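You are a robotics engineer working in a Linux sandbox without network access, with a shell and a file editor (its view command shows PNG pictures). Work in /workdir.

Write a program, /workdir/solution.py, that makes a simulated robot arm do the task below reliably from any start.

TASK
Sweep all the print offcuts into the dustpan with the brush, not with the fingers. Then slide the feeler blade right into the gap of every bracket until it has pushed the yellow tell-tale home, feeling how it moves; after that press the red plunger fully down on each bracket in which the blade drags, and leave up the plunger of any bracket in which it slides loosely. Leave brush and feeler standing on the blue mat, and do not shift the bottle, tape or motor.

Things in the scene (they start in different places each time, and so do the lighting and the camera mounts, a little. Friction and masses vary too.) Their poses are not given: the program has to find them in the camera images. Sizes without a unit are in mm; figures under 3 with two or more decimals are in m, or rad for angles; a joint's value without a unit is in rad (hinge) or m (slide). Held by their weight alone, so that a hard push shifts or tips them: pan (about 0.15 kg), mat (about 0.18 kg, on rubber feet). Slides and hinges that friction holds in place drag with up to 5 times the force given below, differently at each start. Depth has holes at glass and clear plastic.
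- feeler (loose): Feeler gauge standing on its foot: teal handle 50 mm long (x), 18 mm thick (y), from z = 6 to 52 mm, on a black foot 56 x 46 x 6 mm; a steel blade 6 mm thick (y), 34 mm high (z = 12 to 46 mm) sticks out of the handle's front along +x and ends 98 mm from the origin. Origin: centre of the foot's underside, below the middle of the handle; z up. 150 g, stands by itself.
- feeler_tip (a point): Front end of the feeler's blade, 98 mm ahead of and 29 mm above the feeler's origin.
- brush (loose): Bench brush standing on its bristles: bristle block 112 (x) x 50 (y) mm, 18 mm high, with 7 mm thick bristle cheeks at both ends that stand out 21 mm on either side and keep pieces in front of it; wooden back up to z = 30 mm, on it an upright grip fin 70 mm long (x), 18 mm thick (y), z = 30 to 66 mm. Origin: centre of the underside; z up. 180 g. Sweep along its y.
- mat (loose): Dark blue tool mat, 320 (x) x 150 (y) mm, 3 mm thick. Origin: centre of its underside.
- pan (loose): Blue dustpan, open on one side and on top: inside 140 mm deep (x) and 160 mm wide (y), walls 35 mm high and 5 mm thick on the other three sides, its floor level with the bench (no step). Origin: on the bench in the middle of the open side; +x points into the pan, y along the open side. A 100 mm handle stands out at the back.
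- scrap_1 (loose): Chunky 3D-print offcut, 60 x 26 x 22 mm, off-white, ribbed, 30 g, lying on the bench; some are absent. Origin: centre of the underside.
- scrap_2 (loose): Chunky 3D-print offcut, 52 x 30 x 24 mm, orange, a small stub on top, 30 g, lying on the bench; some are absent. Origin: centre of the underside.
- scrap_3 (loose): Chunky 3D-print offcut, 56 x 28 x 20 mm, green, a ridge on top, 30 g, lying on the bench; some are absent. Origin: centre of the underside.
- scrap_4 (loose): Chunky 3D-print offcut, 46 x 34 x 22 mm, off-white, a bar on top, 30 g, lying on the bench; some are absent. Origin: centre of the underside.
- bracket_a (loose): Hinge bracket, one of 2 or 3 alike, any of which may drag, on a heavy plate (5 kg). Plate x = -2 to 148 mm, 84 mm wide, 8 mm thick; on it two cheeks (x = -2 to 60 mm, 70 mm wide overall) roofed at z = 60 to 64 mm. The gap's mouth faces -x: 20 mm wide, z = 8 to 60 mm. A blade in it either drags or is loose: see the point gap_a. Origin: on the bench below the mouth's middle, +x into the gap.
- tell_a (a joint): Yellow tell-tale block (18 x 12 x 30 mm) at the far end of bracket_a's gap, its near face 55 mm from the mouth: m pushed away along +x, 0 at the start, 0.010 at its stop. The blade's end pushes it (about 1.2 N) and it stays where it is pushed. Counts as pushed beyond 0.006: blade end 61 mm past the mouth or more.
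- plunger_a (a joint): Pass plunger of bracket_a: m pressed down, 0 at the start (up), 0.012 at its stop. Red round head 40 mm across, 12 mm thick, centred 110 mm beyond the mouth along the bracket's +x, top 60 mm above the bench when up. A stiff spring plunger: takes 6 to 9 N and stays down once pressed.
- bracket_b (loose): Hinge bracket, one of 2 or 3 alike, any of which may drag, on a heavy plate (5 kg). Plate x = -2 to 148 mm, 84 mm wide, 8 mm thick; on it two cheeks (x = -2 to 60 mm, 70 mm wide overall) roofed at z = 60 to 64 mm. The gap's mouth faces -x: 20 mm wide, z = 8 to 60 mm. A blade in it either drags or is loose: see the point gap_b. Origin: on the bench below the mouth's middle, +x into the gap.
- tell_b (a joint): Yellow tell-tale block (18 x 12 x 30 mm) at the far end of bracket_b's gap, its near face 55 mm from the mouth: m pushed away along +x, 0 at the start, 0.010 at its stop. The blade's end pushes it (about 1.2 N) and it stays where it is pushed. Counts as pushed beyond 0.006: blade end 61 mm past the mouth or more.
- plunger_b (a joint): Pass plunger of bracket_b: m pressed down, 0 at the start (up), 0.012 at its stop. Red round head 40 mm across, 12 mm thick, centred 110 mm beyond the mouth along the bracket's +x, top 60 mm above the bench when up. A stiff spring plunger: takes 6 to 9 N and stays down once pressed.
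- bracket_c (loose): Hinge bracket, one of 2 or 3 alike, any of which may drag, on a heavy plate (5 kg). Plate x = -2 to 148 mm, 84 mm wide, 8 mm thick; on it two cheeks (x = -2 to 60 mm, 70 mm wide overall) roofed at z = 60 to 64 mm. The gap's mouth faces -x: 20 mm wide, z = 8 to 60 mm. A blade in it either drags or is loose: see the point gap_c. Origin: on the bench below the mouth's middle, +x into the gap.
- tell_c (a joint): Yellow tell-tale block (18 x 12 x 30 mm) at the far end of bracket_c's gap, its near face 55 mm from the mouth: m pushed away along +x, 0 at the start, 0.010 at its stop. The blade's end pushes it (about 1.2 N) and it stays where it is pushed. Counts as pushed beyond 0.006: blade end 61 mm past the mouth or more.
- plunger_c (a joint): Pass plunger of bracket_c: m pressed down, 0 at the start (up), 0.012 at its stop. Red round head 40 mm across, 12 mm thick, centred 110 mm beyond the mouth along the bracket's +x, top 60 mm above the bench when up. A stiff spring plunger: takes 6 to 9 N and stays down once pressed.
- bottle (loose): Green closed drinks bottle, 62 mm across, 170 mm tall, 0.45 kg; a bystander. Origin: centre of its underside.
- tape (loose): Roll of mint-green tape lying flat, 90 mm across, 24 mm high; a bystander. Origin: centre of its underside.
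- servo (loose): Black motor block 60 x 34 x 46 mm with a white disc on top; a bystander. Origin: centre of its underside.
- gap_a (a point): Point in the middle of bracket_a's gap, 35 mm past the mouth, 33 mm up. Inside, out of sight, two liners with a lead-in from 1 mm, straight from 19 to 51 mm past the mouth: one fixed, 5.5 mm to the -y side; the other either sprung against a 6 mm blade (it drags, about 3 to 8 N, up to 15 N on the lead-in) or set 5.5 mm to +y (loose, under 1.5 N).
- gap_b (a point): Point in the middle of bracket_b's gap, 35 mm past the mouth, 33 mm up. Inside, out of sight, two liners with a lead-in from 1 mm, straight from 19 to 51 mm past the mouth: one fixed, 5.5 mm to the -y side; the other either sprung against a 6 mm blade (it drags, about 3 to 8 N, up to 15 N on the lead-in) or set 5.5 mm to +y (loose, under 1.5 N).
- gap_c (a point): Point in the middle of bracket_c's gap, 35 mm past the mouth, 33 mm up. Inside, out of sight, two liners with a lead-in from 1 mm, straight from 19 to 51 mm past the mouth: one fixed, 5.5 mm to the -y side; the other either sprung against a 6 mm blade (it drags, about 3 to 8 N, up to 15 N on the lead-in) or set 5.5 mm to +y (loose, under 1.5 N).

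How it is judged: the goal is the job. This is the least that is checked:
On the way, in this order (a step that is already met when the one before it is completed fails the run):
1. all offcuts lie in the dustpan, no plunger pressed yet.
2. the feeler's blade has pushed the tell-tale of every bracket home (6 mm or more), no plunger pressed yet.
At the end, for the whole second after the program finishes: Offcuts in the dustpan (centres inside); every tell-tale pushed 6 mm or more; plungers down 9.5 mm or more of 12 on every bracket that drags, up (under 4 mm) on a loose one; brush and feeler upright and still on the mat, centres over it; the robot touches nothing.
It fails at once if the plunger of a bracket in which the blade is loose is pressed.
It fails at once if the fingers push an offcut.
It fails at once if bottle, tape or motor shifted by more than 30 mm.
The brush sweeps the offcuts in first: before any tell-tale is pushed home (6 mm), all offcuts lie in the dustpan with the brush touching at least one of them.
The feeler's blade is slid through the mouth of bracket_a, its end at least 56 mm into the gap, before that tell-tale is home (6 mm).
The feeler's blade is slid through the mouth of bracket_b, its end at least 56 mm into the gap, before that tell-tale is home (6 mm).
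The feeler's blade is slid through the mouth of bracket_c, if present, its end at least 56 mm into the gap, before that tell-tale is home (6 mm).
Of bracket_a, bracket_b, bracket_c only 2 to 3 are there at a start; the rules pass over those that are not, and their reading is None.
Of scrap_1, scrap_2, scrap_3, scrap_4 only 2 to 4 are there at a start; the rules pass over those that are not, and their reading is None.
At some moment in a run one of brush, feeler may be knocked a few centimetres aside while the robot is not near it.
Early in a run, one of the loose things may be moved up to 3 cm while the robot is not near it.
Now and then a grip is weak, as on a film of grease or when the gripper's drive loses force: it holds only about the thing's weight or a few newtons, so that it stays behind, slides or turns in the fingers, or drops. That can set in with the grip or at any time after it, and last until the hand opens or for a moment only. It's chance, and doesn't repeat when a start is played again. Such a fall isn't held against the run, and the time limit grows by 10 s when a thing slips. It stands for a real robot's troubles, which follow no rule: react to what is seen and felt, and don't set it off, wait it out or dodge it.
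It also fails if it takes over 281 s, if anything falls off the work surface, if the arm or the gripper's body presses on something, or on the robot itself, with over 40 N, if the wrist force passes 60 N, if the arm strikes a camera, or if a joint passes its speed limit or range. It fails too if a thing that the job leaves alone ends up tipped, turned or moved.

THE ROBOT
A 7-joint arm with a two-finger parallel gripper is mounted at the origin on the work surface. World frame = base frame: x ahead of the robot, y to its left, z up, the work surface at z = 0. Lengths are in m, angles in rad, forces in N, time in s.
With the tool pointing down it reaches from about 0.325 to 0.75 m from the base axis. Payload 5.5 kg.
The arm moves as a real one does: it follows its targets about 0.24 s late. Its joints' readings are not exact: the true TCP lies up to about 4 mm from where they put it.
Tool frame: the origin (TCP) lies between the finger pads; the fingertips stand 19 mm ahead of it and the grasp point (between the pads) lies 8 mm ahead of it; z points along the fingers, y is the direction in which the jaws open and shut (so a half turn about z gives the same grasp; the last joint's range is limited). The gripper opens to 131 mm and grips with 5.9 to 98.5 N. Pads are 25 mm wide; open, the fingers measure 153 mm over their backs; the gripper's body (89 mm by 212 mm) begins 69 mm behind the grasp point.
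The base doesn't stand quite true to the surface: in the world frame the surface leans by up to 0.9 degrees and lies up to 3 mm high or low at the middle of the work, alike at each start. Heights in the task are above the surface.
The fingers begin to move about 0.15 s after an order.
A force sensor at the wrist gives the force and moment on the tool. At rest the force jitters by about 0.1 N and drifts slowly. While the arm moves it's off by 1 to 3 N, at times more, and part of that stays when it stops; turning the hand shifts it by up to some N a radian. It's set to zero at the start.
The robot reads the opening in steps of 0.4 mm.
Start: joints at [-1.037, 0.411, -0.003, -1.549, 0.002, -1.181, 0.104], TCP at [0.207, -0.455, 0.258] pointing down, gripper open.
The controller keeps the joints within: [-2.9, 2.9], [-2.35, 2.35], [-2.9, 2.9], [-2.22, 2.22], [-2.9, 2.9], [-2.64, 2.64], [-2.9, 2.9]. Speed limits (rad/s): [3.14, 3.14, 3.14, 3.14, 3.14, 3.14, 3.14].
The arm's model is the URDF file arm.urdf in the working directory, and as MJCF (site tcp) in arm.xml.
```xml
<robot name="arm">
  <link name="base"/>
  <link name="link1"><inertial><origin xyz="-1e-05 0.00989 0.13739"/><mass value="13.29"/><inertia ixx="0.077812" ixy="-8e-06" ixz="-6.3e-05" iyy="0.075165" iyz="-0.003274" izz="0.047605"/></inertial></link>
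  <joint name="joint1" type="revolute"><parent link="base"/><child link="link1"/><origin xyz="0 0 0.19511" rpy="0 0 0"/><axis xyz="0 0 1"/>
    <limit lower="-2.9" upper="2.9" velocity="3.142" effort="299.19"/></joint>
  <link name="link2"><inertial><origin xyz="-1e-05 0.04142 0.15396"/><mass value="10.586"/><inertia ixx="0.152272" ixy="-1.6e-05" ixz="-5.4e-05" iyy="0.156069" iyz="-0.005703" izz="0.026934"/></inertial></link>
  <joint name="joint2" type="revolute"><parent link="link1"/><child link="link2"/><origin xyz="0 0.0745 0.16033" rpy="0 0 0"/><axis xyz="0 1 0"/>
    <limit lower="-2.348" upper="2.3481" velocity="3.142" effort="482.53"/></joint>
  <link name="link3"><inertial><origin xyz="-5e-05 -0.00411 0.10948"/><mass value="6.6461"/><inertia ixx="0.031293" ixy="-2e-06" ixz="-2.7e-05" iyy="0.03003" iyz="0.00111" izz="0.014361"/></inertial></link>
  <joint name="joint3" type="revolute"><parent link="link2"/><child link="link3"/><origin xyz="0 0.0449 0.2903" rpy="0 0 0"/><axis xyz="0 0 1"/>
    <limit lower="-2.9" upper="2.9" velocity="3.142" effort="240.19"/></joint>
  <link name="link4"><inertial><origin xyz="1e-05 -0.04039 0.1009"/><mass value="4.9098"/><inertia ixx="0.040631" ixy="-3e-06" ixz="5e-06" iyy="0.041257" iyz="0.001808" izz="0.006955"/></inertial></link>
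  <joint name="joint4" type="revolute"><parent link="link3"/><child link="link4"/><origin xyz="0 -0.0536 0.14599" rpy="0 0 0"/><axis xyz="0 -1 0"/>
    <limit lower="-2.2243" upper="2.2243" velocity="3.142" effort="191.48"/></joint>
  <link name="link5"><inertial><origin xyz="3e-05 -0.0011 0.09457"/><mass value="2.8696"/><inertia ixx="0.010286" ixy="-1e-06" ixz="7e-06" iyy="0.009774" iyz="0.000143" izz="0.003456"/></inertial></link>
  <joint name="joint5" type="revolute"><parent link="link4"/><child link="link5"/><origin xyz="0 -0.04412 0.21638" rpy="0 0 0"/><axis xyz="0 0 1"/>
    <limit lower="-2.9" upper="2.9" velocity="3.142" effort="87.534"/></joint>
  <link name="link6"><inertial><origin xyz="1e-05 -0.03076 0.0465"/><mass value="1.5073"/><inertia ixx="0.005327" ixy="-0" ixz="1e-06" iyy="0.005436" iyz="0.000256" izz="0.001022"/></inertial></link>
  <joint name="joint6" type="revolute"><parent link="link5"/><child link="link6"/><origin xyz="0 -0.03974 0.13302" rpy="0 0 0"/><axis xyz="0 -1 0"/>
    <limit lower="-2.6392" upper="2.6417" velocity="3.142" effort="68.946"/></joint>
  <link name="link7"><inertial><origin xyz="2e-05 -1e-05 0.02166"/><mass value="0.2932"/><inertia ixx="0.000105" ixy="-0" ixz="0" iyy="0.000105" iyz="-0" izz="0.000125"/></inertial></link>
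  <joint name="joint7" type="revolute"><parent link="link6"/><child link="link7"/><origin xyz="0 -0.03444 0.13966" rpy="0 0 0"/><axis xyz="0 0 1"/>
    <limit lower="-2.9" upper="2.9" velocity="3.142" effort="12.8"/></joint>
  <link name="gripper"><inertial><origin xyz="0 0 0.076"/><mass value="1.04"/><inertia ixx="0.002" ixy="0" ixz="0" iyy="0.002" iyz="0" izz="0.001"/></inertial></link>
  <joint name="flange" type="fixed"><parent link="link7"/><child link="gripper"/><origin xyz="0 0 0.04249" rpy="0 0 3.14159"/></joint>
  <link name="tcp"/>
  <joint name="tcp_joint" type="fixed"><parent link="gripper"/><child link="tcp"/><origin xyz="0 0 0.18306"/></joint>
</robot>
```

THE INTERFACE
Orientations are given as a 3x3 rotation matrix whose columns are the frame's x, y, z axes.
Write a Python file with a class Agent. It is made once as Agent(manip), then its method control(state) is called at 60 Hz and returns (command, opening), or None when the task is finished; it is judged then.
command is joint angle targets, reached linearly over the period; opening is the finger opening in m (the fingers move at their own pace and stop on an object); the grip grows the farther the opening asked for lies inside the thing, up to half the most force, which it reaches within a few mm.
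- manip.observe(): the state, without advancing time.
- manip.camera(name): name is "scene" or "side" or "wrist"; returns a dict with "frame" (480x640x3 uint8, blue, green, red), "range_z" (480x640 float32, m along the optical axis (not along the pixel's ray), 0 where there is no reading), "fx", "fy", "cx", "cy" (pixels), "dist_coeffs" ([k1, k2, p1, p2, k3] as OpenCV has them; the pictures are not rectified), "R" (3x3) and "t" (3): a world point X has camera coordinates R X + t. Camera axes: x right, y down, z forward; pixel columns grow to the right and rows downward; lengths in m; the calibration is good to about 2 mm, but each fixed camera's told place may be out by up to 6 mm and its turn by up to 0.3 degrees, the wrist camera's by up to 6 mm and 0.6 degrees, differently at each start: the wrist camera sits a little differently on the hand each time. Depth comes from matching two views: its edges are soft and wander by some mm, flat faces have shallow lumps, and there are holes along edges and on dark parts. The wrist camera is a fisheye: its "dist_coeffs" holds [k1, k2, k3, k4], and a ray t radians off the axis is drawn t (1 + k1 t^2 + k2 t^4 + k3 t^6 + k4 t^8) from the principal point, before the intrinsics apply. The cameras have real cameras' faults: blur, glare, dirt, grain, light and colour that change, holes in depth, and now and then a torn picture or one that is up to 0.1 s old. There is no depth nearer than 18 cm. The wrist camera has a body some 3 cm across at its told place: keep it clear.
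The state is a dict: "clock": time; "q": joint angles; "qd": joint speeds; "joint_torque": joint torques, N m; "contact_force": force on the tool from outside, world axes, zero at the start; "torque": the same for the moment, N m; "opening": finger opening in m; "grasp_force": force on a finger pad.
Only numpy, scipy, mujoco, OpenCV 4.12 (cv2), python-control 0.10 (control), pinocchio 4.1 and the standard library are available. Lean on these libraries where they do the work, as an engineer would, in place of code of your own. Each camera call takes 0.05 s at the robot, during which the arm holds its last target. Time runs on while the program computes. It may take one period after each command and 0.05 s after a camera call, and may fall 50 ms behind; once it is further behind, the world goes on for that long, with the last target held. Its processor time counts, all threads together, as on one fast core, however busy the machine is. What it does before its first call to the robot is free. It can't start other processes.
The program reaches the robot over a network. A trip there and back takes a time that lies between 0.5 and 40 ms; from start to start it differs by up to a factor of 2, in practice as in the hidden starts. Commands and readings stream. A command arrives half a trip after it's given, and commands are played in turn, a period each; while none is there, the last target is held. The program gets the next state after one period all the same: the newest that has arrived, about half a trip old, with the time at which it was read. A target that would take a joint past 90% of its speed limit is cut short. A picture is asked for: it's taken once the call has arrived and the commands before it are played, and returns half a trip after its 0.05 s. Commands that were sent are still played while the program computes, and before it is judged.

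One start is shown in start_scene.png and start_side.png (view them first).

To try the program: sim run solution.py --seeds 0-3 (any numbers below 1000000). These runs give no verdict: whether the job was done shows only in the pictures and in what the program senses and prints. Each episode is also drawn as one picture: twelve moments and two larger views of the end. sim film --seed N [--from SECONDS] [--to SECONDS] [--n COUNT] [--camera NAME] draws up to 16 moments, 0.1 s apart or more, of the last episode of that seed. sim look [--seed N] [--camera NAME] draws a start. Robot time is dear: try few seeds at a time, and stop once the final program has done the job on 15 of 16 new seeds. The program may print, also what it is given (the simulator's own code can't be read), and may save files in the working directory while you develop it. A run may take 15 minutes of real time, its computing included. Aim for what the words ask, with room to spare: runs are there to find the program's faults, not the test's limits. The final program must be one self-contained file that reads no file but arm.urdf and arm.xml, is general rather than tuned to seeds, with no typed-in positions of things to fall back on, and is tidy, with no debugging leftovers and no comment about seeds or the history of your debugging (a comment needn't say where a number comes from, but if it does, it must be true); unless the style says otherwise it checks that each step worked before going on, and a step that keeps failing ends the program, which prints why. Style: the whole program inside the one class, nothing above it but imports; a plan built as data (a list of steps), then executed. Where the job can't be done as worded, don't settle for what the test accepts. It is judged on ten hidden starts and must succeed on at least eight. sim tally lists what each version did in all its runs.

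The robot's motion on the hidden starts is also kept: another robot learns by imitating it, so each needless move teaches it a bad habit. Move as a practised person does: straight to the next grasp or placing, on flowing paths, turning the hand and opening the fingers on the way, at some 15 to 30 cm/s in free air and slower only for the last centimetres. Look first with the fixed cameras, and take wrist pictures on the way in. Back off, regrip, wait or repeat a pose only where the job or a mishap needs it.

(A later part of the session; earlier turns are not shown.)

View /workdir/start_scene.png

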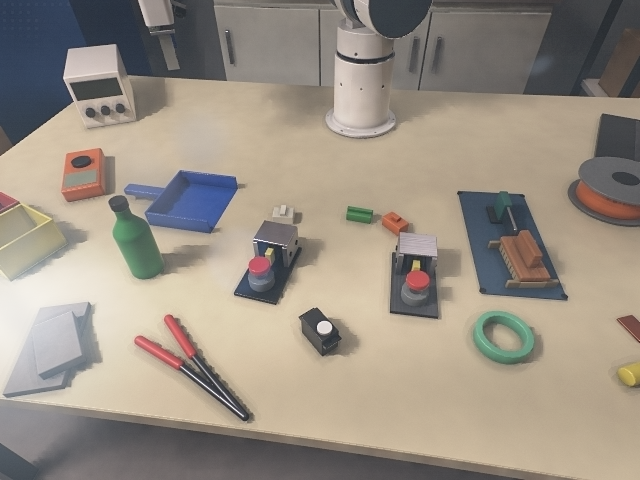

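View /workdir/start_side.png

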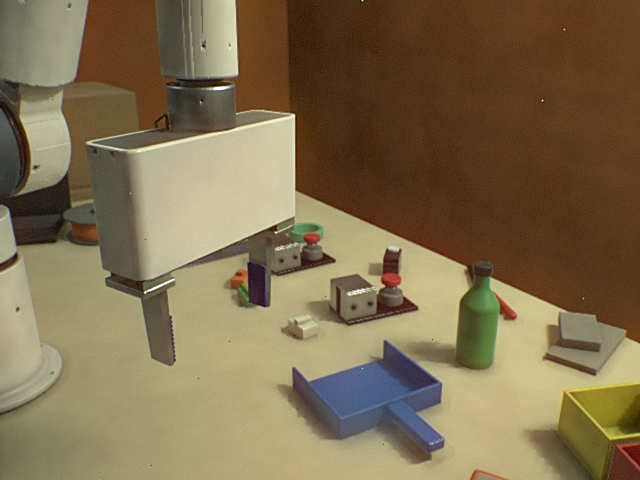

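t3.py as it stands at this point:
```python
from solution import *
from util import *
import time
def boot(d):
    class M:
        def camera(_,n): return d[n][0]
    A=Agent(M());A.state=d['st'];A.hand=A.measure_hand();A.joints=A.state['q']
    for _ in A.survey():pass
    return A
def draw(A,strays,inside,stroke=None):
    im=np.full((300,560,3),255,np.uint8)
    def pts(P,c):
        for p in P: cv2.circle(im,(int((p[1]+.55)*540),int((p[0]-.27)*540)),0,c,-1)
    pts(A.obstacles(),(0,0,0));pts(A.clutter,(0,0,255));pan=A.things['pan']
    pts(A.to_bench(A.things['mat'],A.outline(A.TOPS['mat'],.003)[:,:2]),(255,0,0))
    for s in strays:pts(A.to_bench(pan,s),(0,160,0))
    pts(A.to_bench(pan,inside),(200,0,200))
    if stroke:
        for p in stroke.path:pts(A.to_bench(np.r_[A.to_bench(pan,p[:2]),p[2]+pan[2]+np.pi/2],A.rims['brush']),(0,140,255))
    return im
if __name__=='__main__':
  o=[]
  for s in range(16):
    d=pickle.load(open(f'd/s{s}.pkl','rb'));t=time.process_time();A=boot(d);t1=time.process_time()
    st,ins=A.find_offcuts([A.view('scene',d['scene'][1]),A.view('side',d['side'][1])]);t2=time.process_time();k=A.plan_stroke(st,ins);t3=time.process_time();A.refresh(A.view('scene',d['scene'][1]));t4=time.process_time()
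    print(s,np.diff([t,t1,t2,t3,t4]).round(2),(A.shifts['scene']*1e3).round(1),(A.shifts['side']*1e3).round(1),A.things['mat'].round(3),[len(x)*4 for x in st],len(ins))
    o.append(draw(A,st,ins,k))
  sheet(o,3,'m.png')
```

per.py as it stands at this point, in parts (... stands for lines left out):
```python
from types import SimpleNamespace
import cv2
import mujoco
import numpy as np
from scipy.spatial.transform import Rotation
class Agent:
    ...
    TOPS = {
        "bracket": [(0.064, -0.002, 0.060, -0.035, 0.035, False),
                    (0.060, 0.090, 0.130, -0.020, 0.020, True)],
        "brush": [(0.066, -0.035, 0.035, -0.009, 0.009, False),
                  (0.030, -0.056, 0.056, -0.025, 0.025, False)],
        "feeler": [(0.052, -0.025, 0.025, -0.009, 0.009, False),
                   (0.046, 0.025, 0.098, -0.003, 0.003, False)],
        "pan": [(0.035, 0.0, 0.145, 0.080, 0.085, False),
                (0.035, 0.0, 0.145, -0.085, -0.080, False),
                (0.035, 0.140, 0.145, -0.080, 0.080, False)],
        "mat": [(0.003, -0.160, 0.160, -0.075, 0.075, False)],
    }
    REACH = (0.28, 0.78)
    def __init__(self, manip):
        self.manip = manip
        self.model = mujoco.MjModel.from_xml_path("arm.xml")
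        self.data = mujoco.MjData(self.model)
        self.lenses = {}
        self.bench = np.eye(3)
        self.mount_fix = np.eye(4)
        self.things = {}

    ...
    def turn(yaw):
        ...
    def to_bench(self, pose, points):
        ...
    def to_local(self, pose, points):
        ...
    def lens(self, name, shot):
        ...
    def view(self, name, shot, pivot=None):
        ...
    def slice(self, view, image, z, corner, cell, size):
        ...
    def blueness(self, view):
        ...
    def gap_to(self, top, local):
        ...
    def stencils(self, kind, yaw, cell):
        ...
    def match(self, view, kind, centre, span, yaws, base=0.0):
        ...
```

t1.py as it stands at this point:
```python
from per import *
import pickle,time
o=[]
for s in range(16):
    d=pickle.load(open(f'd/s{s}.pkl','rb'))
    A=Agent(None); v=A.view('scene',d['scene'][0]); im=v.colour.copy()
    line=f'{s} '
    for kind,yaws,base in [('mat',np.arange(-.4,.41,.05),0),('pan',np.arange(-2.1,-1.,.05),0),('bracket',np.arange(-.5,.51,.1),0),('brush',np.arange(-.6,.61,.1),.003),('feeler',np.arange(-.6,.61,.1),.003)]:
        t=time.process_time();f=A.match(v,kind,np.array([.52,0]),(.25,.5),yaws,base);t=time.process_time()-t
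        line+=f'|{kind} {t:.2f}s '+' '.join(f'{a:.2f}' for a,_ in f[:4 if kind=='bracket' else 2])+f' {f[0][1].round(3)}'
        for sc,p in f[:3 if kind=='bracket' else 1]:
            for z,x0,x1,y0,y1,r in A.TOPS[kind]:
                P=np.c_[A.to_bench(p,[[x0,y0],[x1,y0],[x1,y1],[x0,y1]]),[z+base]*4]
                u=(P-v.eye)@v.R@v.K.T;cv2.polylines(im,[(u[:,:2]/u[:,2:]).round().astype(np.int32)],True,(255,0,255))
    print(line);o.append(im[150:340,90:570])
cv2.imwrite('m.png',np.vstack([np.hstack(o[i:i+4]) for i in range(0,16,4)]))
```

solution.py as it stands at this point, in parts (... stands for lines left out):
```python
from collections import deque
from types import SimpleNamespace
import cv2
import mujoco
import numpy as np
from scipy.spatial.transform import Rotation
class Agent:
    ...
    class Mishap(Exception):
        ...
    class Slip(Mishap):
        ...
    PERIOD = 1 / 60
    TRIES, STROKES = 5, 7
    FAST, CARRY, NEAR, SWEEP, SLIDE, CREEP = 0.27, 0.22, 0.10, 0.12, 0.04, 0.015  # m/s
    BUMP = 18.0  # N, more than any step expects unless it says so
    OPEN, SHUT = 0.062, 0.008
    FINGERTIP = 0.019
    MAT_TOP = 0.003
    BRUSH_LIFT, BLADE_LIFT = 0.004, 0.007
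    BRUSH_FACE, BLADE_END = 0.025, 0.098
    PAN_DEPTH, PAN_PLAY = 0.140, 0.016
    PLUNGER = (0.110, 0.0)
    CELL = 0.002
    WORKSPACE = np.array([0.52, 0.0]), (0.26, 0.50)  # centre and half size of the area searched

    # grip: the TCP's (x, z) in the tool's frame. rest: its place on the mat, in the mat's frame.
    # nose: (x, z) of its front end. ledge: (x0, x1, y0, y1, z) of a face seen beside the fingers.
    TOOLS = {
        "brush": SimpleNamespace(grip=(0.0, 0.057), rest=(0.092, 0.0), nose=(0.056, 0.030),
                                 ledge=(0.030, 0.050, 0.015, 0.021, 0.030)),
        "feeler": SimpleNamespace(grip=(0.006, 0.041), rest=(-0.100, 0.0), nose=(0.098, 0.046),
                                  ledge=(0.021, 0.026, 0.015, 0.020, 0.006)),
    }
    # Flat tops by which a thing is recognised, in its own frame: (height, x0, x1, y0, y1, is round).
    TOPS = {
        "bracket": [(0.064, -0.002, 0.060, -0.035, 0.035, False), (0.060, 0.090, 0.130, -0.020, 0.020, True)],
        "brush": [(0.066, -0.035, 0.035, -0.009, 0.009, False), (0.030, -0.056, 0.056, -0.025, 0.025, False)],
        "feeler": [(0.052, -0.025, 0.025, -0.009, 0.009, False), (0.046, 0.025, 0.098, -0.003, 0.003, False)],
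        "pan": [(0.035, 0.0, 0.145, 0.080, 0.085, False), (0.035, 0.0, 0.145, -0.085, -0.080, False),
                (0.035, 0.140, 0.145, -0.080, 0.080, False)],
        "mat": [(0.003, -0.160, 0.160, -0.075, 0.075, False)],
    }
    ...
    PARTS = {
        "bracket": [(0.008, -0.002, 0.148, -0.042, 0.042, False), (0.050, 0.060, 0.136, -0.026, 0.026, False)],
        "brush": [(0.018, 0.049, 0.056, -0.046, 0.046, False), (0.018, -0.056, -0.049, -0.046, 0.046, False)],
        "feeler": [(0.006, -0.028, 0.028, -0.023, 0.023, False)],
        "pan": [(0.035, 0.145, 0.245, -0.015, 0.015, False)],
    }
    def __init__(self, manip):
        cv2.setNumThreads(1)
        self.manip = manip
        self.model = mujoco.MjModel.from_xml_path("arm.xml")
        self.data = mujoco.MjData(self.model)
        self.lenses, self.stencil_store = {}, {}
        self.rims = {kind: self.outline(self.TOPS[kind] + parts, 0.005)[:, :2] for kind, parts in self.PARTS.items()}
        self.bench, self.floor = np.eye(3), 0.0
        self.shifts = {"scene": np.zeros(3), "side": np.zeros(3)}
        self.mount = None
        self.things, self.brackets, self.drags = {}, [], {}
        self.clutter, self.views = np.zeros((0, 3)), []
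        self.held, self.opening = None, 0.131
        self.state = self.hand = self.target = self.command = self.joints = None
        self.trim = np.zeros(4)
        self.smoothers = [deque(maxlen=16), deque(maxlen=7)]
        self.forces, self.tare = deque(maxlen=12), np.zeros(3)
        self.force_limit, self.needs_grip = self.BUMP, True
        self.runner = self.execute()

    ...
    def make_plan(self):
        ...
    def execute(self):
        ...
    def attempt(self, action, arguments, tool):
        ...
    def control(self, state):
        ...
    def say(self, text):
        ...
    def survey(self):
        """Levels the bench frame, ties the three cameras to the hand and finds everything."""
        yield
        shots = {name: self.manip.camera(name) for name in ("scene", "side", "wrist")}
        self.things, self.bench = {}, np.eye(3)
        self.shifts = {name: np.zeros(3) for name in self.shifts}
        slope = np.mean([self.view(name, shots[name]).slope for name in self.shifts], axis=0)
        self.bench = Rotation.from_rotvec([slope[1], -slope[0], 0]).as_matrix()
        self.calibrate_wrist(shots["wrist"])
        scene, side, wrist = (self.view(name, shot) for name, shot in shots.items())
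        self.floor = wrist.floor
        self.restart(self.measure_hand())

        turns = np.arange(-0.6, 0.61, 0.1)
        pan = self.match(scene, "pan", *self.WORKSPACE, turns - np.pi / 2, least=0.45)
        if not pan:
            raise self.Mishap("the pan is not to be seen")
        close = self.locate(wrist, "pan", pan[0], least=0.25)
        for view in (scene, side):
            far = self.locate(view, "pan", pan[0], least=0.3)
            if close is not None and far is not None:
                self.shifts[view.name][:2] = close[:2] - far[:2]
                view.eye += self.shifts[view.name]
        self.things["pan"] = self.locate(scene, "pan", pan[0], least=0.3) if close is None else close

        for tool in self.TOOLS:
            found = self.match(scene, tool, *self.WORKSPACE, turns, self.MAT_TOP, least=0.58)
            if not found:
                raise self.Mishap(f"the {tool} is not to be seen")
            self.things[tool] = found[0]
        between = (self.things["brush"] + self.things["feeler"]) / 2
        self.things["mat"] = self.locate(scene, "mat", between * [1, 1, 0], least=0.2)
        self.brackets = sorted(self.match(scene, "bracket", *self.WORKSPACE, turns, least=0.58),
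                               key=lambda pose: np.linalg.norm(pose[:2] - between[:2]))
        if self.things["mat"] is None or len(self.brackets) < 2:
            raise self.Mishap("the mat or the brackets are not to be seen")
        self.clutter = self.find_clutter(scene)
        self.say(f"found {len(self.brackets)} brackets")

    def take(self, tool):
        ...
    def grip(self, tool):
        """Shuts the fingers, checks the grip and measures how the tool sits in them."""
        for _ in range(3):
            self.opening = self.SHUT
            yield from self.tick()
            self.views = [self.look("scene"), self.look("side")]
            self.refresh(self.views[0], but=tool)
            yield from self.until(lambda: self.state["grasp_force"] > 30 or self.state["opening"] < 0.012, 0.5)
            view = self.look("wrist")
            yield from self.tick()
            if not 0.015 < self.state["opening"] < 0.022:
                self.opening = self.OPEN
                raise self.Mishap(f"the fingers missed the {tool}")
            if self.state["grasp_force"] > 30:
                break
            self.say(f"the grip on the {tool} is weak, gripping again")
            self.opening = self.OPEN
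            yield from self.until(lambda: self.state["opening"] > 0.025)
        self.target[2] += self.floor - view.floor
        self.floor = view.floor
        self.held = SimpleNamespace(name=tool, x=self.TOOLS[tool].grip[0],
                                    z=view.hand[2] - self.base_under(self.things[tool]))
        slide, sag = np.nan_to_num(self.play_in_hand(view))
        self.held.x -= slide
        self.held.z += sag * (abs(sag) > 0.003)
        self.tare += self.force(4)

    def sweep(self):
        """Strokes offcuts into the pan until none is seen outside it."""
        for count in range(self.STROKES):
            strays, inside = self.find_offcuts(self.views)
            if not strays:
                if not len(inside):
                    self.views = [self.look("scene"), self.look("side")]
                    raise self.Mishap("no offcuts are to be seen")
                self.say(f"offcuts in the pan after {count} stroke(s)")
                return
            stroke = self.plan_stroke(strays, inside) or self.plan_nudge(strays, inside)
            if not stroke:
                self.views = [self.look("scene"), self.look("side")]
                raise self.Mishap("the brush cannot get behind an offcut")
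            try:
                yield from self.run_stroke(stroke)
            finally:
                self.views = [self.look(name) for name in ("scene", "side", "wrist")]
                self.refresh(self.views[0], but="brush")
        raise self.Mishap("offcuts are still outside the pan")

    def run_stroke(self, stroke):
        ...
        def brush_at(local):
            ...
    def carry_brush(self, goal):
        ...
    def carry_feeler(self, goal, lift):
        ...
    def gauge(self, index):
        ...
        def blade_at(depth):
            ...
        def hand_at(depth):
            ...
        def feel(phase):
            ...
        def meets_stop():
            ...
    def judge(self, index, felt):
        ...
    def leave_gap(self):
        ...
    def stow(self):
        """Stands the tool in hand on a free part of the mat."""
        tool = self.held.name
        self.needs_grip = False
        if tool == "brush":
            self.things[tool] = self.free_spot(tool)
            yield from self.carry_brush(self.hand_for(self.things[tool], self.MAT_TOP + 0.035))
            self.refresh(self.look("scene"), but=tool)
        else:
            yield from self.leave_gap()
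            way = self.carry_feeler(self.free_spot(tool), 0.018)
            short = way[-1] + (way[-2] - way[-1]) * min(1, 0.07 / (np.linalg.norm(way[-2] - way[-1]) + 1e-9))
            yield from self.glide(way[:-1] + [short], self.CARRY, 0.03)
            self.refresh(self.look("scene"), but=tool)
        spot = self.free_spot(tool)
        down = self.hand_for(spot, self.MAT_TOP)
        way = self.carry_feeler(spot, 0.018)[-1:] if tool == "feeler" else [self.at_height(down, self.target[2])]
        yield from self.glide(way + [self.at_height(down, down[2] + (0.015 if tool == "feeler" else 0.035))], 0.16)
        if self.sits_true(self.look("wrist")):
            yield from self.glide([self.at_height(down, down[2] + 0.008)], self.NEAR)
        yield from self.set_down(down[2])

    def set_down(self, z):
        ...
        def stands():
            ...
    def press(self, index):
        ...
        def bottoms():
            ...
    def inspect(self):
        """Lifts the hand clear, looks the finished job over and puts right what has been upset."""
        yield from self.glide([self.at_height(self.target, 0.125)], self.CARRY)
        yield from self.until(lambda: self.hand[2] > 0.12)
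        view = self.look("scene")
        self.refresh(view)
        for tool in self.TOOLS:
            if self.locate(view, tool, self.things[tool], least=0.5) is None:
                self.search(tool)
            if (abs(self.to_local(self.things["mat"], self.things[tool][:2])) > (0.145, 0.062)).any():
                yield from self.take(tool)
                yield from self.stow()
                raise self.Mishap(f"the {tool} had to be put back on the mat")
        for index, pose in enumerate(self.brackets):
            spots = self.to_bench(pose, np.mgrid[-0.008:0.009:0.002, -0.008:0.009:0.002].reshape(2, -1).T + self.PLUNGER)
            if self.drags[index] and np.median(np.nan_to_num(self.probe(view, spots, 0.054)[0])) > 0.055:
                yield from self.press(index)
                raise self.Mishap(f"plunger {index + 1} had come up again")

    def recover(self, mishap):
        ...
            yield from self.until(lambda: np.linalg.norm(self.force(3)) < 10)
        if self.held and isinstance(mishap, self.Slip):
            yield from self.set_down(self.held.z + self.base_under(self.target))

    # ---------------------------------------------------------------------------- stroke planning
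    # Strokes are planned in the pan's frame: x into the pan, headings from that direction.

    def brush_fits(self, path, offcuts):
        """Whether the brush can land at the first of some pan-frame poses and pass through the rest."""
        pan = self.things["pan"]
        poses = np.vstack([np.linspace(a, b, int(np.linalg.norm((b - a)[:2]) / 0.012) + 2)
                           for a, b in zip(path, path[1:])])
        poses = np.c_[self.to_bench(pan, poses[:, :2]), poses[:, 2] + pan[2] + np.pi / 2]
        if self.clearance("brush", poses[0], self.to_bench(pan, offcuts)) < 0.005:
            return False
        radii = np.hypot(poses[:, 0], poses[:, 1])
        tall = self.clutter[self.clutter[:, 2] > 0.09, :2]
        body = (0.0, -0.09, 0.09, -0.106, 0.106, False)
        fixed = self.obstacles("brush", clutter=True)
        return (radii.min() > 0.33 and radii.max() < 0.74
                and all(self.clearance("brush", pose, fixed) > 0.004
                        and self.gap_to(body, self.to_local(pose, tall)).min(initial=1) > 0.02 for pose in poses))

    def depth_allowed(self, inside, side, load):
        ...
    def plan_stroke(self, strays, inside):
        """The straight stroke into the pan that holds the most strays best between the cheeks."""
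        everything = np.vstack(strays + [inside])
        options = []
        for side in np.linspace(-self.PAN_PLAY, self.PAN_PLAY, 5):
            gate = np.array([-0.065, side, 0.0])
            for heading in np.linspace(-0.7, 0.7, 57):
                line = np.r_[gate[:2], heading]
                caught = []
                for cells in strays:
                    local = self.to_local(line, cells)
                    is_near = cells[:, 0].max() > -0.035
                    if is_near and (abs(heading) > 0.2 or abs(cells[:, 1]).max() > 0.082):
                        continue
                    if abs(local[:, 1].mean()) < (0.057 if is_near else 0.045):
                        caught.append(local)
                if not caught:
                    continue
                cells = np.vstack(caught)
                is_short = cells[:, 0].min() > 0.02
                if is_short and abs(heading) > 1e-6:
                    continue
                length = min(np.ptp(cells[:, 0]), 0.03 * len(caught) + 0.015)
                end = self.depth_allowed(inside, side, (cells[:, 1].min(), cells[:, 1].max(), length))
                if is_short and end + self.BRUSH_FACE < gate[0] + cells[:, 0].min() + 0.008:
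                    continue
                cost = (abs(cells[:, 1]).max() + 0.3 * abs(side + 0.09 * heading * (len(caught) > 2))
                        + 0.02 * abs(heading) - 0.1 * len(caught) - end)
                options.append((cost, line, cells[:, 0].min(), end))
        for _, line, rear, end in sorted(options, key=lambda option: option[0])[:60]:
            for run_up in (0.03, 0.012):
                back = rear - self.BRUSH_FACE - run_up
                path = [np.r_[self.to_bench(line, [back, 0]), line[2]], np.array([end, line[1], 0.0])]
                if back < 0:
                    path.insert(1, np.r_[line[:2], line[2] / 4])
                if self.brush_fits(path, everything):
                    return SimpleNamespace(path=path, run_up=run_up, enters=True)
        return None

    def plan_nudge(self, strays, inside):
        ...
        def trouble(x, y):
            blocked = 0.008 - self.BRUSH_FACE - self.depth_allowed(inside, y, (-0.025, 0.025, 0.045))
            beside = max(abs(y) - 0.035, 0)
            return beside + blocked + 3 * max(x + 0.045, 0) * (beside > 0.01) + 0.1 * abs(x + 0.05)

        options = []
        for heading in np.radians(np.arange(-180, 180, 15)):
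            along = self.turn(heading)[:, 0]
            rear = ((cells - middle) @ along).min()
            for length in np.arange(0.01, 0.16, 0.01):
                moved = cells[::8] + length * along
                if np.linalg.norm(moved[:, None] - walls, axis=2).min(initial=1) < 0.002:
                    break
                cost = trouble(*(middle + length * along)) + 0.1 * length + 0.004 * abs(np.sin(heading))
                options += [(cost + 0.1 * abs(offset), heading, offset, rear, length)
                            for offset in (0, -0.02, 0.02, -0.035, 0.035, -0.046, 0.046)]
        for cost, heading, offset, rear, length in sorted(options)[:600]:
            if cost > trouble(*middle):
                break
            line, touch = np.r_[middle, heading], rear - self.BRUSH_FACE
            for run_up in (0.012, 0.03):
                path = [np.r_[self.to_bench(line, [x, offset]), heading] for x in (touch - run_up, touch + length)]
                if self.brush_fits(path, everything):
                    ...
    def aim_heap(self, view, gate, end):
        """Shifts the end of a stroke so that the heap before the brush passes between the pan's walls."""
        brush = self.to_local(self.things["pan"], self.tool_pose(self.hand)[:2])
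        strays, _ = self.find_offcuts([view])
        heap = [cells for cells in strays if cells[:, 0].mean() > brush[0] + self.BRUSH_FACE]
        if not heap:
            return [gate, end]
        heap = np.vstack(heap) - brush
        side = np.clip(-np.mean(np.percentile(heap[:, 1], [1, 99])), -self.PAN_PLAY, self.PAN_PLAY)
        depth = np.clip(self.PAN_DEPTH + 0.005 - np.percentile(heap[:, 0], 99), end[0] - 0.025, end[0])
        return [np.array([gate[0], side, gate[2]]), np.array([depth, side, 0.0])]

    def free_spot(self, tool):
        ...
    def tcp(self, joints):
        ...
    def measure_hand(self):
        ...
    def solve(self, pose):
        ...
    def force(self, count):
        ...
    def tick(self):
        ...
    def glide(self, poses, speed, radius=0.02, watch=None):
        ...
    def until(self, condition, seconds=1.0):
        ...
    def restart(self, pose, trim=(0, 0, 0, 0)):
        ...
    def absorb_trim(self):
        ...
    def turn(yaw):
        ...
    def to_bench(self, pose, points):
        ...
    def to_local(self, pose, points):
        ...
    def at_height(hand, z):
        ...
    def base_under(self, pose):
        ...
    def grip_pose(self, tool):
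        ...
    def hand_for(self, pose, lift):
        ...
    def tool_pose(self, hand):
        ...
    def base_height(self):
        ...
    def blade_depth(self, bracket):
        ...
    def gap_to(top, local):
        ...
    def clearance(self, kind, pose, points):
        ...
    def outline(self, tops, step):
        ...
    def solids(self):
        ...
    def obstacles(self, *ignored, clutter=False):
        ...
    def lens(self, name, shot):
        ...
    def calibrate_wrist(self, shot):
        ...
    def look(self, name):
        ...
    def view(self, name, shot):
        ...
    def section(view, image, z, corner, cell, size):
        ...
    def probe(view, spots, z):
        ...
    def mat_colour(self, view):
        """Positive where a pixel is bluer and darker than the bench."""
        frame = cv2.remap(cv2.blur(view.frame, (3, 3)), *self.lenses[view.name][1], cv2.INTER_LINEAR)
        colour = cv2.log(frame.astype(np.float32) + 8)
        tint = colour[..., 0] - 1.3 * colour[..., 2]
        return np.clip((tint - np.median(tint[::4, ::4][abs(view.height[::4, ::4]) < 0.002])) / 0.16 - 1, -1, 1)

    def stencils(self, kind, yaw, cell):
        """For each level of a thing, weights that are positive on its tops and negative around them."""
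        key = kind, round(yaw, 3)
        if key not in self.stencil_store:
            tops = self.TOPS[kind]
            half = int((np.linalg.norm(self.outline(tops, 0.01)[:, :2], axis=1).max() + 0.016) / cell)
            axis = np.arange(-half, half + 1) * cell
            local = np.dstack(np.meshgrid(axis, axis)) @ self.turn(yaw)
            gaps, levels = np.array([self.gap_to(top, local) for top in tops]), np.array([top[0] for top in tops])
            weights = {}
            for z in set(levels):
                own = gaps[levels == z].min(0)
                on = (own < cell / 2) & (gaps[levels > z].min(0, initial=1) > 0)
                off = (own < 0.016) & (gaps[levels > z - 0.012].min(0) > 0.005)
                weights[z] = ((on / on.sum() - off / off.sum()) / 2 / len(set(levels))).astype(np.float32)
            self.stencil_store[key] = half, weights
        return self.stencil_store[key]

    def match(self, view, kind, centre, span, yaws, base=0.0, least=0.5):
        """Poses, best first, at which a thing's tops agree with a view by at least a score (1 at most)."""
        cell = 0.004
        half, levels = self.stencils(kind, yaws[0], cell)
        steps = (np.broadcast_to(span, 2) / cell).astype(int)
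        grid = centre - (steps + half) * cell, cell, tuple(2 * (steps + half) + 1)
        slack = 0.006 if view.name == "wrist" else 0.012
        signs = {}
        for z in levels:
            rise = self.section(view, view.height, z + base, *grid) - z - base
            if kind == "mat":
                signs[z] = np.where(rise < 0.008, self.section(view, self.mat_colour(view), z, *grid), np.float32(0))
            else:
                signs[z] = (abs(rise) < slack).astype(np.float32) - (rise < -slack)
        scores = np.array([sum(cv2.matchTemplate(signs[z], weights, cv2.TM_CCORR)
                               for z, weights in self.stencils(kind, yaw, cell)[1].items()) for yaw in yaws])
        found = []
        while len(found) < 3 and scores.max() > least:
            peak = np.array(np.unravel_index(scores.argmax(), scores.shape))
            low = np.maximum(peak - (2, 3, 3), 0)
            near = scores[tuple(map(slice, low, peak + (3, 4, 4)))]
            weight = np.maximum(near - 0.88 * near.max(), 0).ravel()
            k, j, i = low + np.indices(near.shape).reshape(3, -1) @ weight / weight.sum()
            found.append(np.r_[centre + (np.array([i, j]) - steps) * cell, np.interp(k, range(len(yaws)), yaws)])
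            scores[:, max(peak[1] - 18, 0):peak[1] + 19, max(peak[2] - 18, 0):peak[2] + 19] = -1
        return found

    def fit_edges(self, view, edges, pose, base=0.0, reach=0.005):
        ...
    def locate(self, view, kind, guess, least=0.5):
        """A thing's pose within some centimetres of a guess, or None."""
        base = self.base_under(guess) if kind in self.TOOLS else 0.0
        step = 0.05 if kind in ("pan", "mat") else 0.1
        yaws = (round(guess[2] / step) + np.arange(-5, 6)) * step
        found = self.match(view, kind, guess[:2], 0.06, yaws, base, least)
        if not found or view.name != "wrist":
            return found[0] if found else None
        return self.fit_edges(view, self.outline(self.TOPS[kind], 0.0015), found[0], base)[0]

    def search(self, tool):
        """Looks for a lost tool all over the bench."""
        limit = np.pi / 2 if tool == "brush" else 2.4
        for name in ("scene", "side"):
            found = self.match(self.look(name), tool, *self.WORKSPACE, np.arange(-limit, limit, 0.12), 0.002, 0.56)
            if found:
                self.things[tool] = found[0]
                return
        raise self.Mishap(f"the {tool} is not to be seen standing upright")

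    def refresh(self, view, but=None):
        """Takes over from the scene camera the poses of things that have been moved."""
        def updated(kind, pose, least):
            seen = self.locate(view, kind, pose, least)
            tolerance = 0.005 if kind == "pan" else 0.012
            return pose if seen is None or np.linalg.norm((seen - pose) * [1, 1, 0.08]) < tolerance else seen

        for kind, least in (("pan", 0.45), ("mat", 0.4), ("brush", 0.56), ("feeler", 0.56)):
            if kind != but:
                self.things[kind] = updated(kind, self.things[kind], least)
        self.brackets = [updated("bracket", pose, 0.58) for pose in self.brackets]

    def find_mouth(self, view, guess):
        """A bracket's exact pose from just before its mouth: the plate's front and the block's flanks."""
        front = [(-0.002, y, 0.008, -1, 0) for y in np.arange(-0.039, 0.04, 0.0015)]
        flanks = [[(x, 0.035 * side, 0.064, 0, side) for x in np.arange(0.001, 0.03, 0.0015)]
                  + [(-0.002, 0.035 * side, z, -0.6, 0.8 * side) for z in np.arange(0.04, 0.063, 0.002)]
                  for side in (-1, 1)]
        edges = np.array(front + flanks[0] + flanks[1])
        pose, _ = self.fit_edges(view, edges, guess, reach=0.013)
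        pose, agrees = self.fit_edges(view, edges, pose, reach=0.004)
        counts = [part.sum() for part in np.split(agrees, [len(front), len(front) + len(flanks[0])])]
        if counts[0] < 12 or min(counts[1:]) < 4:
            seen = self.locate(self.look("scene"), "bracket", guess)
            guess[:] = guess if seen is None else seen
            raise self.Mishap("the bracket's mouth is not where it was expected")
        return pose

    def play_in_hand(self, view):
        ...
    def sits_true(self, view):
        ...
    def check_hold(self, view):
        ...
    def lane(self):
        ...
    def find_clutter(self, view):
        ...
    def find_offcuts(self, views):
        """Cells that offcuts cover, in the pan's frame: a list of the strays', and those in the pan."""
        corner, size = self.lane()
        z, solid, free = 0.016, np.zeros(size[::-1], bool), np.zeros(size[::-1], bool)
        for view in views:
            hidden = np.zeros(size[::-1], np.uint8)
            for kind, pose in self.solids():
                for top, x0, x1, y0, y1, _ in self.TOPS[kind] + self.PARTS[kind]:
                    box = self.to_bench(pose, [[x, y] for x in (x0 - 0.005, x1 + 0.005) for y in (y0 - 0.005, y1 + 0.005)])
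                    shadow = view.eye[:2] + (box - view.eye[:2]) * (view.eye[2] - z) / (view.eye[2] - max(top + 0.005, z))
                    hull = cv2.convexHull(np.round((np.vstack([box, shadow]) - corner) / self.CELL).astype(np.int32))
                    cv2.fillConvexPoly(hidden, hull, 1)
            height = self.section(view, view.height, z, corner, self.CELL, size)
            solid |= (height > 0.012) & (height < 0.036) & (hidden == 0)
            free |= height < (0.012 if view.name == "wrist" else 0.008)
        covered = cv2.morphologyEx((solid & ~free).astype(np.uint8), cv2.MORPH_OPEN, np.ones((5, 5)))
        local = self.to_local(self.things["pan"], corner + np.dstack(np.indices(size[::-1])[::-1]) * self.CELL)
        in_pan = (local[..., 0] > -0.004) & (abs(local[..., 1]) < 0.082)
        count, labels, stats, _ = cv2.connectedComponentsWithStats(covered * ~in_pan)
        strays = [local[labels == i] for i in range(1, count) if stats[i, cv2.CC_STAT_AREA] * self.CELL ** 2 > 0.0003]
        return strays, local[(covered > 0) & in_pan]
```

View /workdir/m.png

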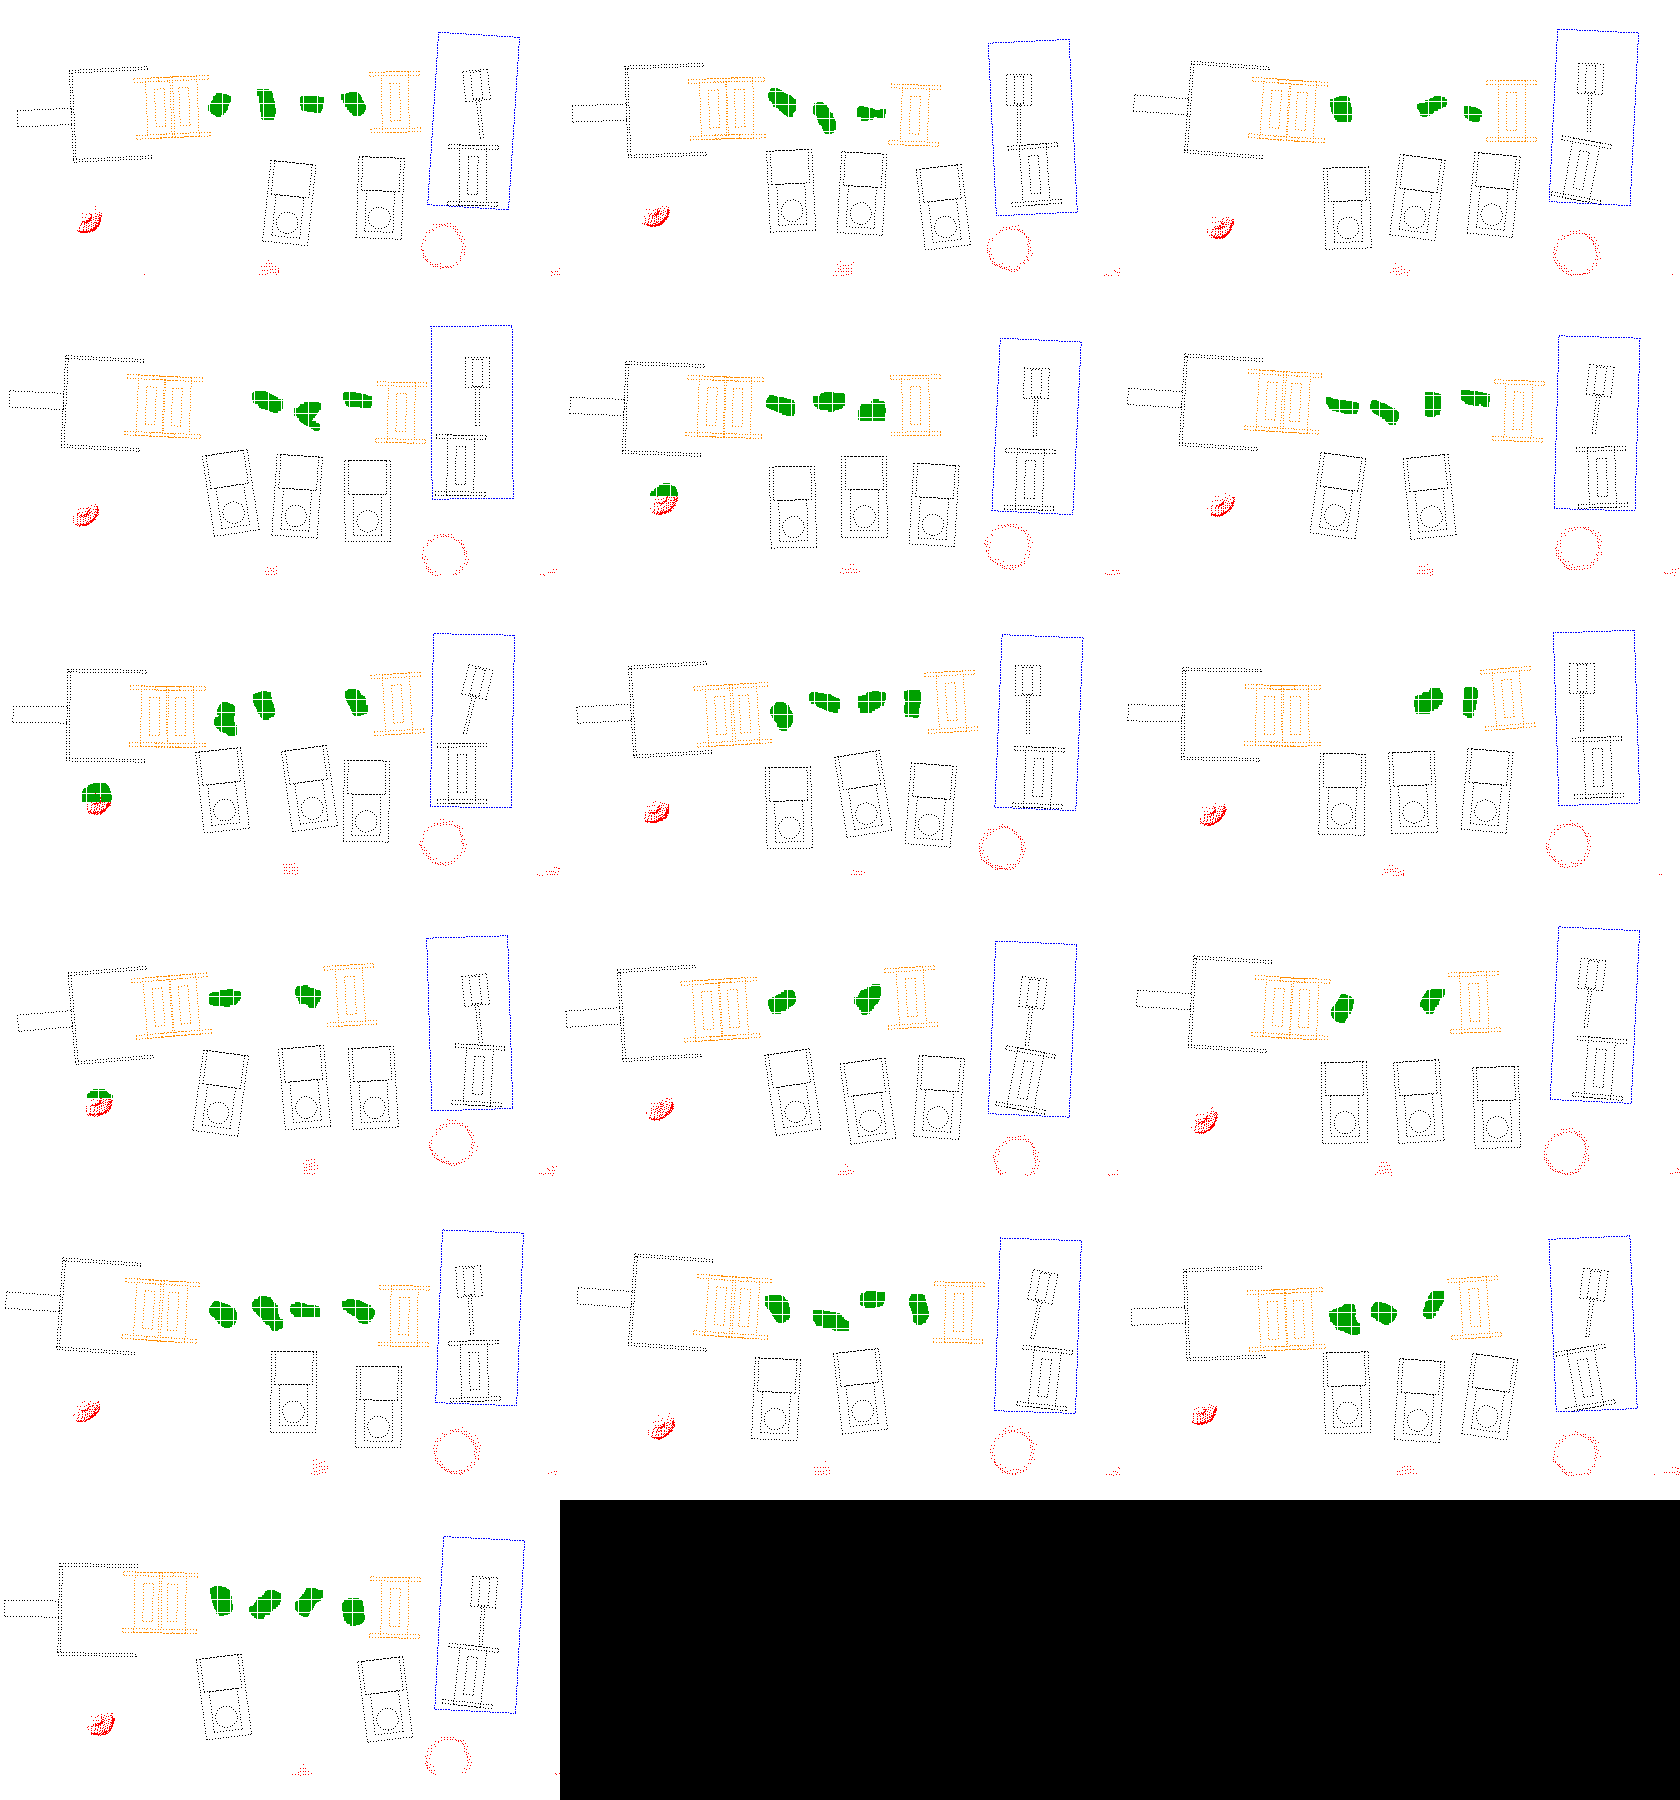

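```bash
cd /workdir; python3 - <<'E'
t=open('solution.py').read()
def rep(a,b,n=1):
    global t
    assert t.count(a)>=1,a
    t=t.replace(a,b) if n==0 else t.replace(a,b,n)
rep("""        slack = 0.006 if view.name == "wrist" else 0.012
""","""        # Cutting below the tops keeps the walls that face a slanting camera from pulling the match its way.
        slack, below = (0.006, 0.0) if view.name == "wrist" else (0.012, self.BELOW * (kind != "mat"))
""")
rep("rise = self.section(view, view.height, z + base, *grid) - z - base","rise = self.section(view, view.height, z + base - below, *grid) - z - base")
rep("    CELL = 0.002\n","    CELL = 0.002\n    BELOW = 0.007\n")
rep("""        z, solid, free = 0.016, np.zeros(size[::-1], bool), np.zeros(size[::-1], bool)
""","""        z = 0.016
        solid, free, low = np.zeros((3, *size[::-1]), bool)
""")
rep("""        covered = cv2.morphologyEx((solid & ~free)""","""            low |= self.section(view, view.height, 0.055, corner, self.CELL, size) < 0.042
        covered = cv2.morphologyEx((solid & low & ~free)""")
rep("""        self.lenses, self.stencil_store = {}, {}
""","""        self.lenses = {}
        self.stencils = {kind: self.make_stencils(tops) for kind, tops in self.TOPS.items()}
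""")
a=t.index("    def stencils(self");b=t.index("    def match(self")
t=t[:a]+'''    def make_stencils(self, tops):
        """For every step of a full turn and level of a thing, weights: plus on its tops, minus around them."""
        half = int((np.linalg.norm(self.outline(tops, 0.01)[:, :2], axis=1).max() + 0.016) / self.MATCH_CELL)
        axis = np.arange(-half, half + 1) * self.MATCH_CELL
        levels, stencils = np.array([top[0] for top in tops]), []
        for yaw in np.arange(0, 2 * np.pi - 1e-6, self.MATCH_TURN):
            local = np.dstack(np.meshgrid(axis, axis)) @ self.turn(yaw)
            gaps, weights = np.array([self.gap_to(top, local) for top in tops]), {}
            for z in set(levels):
                own = gaps[levels == z].min(0)
                on = (own < self.MATCH_CELL / 2) & (gaps[levels > z].min(0, initial=1) > 0)
                off = (own < 0.016) & (gaps[levels > z - 0.012].min(0) > 0.005)
                weights[z] = ((on / on.sum() - off / off.sum()) / 2 / len(set(levels))).astype(np.float32)
            stencils.append(weights)
        return half, stencils

'''+t[b:]
rep("    CELL = 0.002\n","    CELL, MATCH_CELL, MATCH_TURN = 0.002, 0.004, np.pi / 45\n")
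rep('''def match(self, view, kind, centre, span, yaws, base=0.0, least=0.5):''','''def match(self, view, kind, centre, span, yaw, swing, base=0.0, least=0.5):''')
rep('''        cell = 0.004
        half, levels = self.stencils(kind, yaws[0], cell)
''','''        cell, (half, stencils) = self.MATCH_CELL, self.stencils[kind]
        turns = np.arange(round((yaw - swing) / self.MATCH_TURN), round((yaw + swing) / self.MATCH_TURN) + 1)
''')
rep("        for z in levels:\n            rise","        for z in stencils[0]:\n            rise")
rep("self.stencils(kind, yaw, cell)[1].items()) for yaw in yaws])","stencils[k % len(stencils)].items()) for k in turns])")
rep("np.interp(k, range(len(yaws)), yaws)])","(turns[0] + k) * self.MATCH_TURN])")
rep('''        step = 0.05 if kind in ("pan", "mat") else 0.1
        yaws = (round(guess[2] / step) + np.arange(-5, 6)) * step
        found = self.match(view, kind, guess[:2], 0.06, yaws, base, least)''','''        found = self.match(view, kind, guess[:2], 0.06, guess[2], 0.5 if kind in self.TOOLS else 0.25, base, least)''')
rep("np.arange(-limit, limit, 0.12), 0.002","0.0, limit, 0.002")
rep('''        turns = np.arange(-0.6, 0.61, 0.1)
''','')
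rep("turns - np.pi / 2, least","-np.pi / 2, 0.5, least")
rep("*self.WORKSPACE, turns,","*self.WORKSPACE, 0.0, 0.5,",0)
a=t.index("    def refresh(self");b=t.index("    def find_mouth(")
t=t[:a]+'''    def refresh(self, view, *kinds):
        """Takes over from the scene camera the poses of those things that have been moved."""
        def updated(kind, pose):
            seen = self.locate(view, kind, pose, {"pan": 0.45, "mat": 0.4}.get(kind, 0.56))
            tolerance = 0.005 if kind == "pan" else 0.012
            return pose if seen is None or np.linalg.norm((seen - pose) * [1, 1, 0.08]) < tolerance else seen

        for kind in kinds:
            if kind == "bracket":
                self.brackets = [updated(kind, pose) for pose in self.brackets]
            else:
                self.things[kind] = updated(kind, self.things[kind])

'''+t[b:]
rep('''            self.views = [self.look("scene"), self.look("side")]
            self.refresh(self.views[0], but=tool)''','''            self.views = [self.look(name) for name in (("scene", "side") if tool == "brush" else ("scene",))]
            self.refresh(self.views[0], "pan", "mat", "bracket", self.TOOLS[tool].other)''')
rep('self.refresh(self.views[0], but="brush")','self.refresh(self.views[0], "pan", "mat", "feeler")')
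rep('self.refresh(self.look("scene"), but=tool)','self.refresh(self.look("scene"), self.TOOLS[tool].other)',0)
rep("        self.refresh(view)\n",'        self.refresh(view, "mat", *self.TOOLS)\n')
rep("ledge=(0.030, 0.050, 0.015, 0.021, 0.030))",'ledge=(0.030, 0.050, 0.015, 0.021, 0.030), other="feeler")')
rep("ledge=(0.021, 0.026, 0.015, 0.020, 0.006))",'ledge=(0.021, 0.026, 0.015, 0.020, 0.006), other="brush")')
# clearance margins
rep("def brush_fits(self, path, offcuts):","def brush_fits(self, path, offcuts, margin=0.004):")
rep('self.clearance("brush", pose, fixed) > 0.004','self.clearance("brush", pose, fixed) > margin')
rep('''        for _, line, rear, end in sorted(options, key=lambda option: option[0])[:60]:
            for run_up in (0.03, 0.012):''','''        options.sort(key=lambda option: option[0])
        roomy = [(option, 0.011) for option in options if option[0] < options[0][0] + 0.015]
        for (_, line, rear, end), margin in roomy[:25] + [(option, 0.004) for option in options[:80]]:
            for run_up in (0.03, 0.012):''')
rep('''                if self.brush_fits(path, everything):
                    return SimpleNamespace(path=path, run_up=run_up''','''                if self.brush_fits(path, everything, margin):
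                    return SimpleNamespace(path=path, run_up=run_up''')
rep('''        return [np.array([gate[0], side, gate[2]]), np.array([depth, side, 0.0])]''','''        for side in np.linspace(side, gate[1], 4):
            path = [np.array([gate[0], side, gate[2]]), np.array([depth, side, 0.0])]
            if self.brush_fits([path[0] - [0.02, 0, 0], *path], np.zeros((0, 2)), 0.007):
                break
        return path''')
open('solution.py','w').write(t)
E
cat > t4.py <<'E'
from t3 import *
import io,contextlib
D=[pickle.load(open(f'd/s{s}.pkl','rb')) for s in range(16)]
for b in (.005,.008,.011):
    Agent.BELOW=b;o=[]
    for s,d in enumerate(D):
        with contextlib.redirect_stdout(io.StringIO()):A=boot(d)
        o.append(np.r_[A.shifts['scene'][:2],A.shifts['side'][:2]])
        T={0:[(.5964,.3369),(.4298,.3421),(.5695,.1645),(.5815,-.001)],5:[(.5988,.3575),(.4226,.3534),(.568,.0245),(.567,-.1295)]}
        if s in T:print(s,((np.array([A.things['brush'],A.things['feeler'],*A.brackets])[:,:2]-T[s])*1e3).round(1).tolist(),A.shifts['scene'].round(4))
    print(b,(np.mean(o,0)*1e3).round(1),(np.std(o,0)*1e3).round(1))
E
OMP_NUM_THREADS=1 python3 t4.py
```

```text
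0 [[-0.7, -4.8], [-1.2, -2.1], [-5.3, -3.8], [-6.9, -2.8]] [-0.0006  0.0017  0.    ]
5 [[0.8, -8.1], [-4.5, -6.1], [-4.4, -5.4], [-5.5, -4.7]] [-0.0059  0.0002  0.    ]
0.005 [-0.4 -1.4  3.3  0.6] [4.  3.2 2.6 4.5]
0 [[0.1, -0.9], [-1.4, 1.9], [-4.1, -1.8], [-6.5, -2.5]] [0.0027 0.0039 0.    ]
5 [[1.2, -3.9], [-4.9, -2.1], [-3.7, -3.0], [-5.2, -3.9]] [-0.0025  0.0024  0.    ]
0.008 [ 3.2  1.   0.4 -2.6] [4.1 3.2 2.3 4.2]
0 [[0.8, 3.0], [-2.4, 5.9], [-3.3, 2.4], [-5.8, 0.9]] [0.006  0.0064 0.    ]
5 [[1.8, 0.1], [-5.1, 2.1], [-3.4, -1.3], [-4.4, -2.3]] [0.001  0.0047 0.    ]
0.011 [ 6.8  3.3 -2.4 -5.9] [4.  3.1 2.5 4.2]
```

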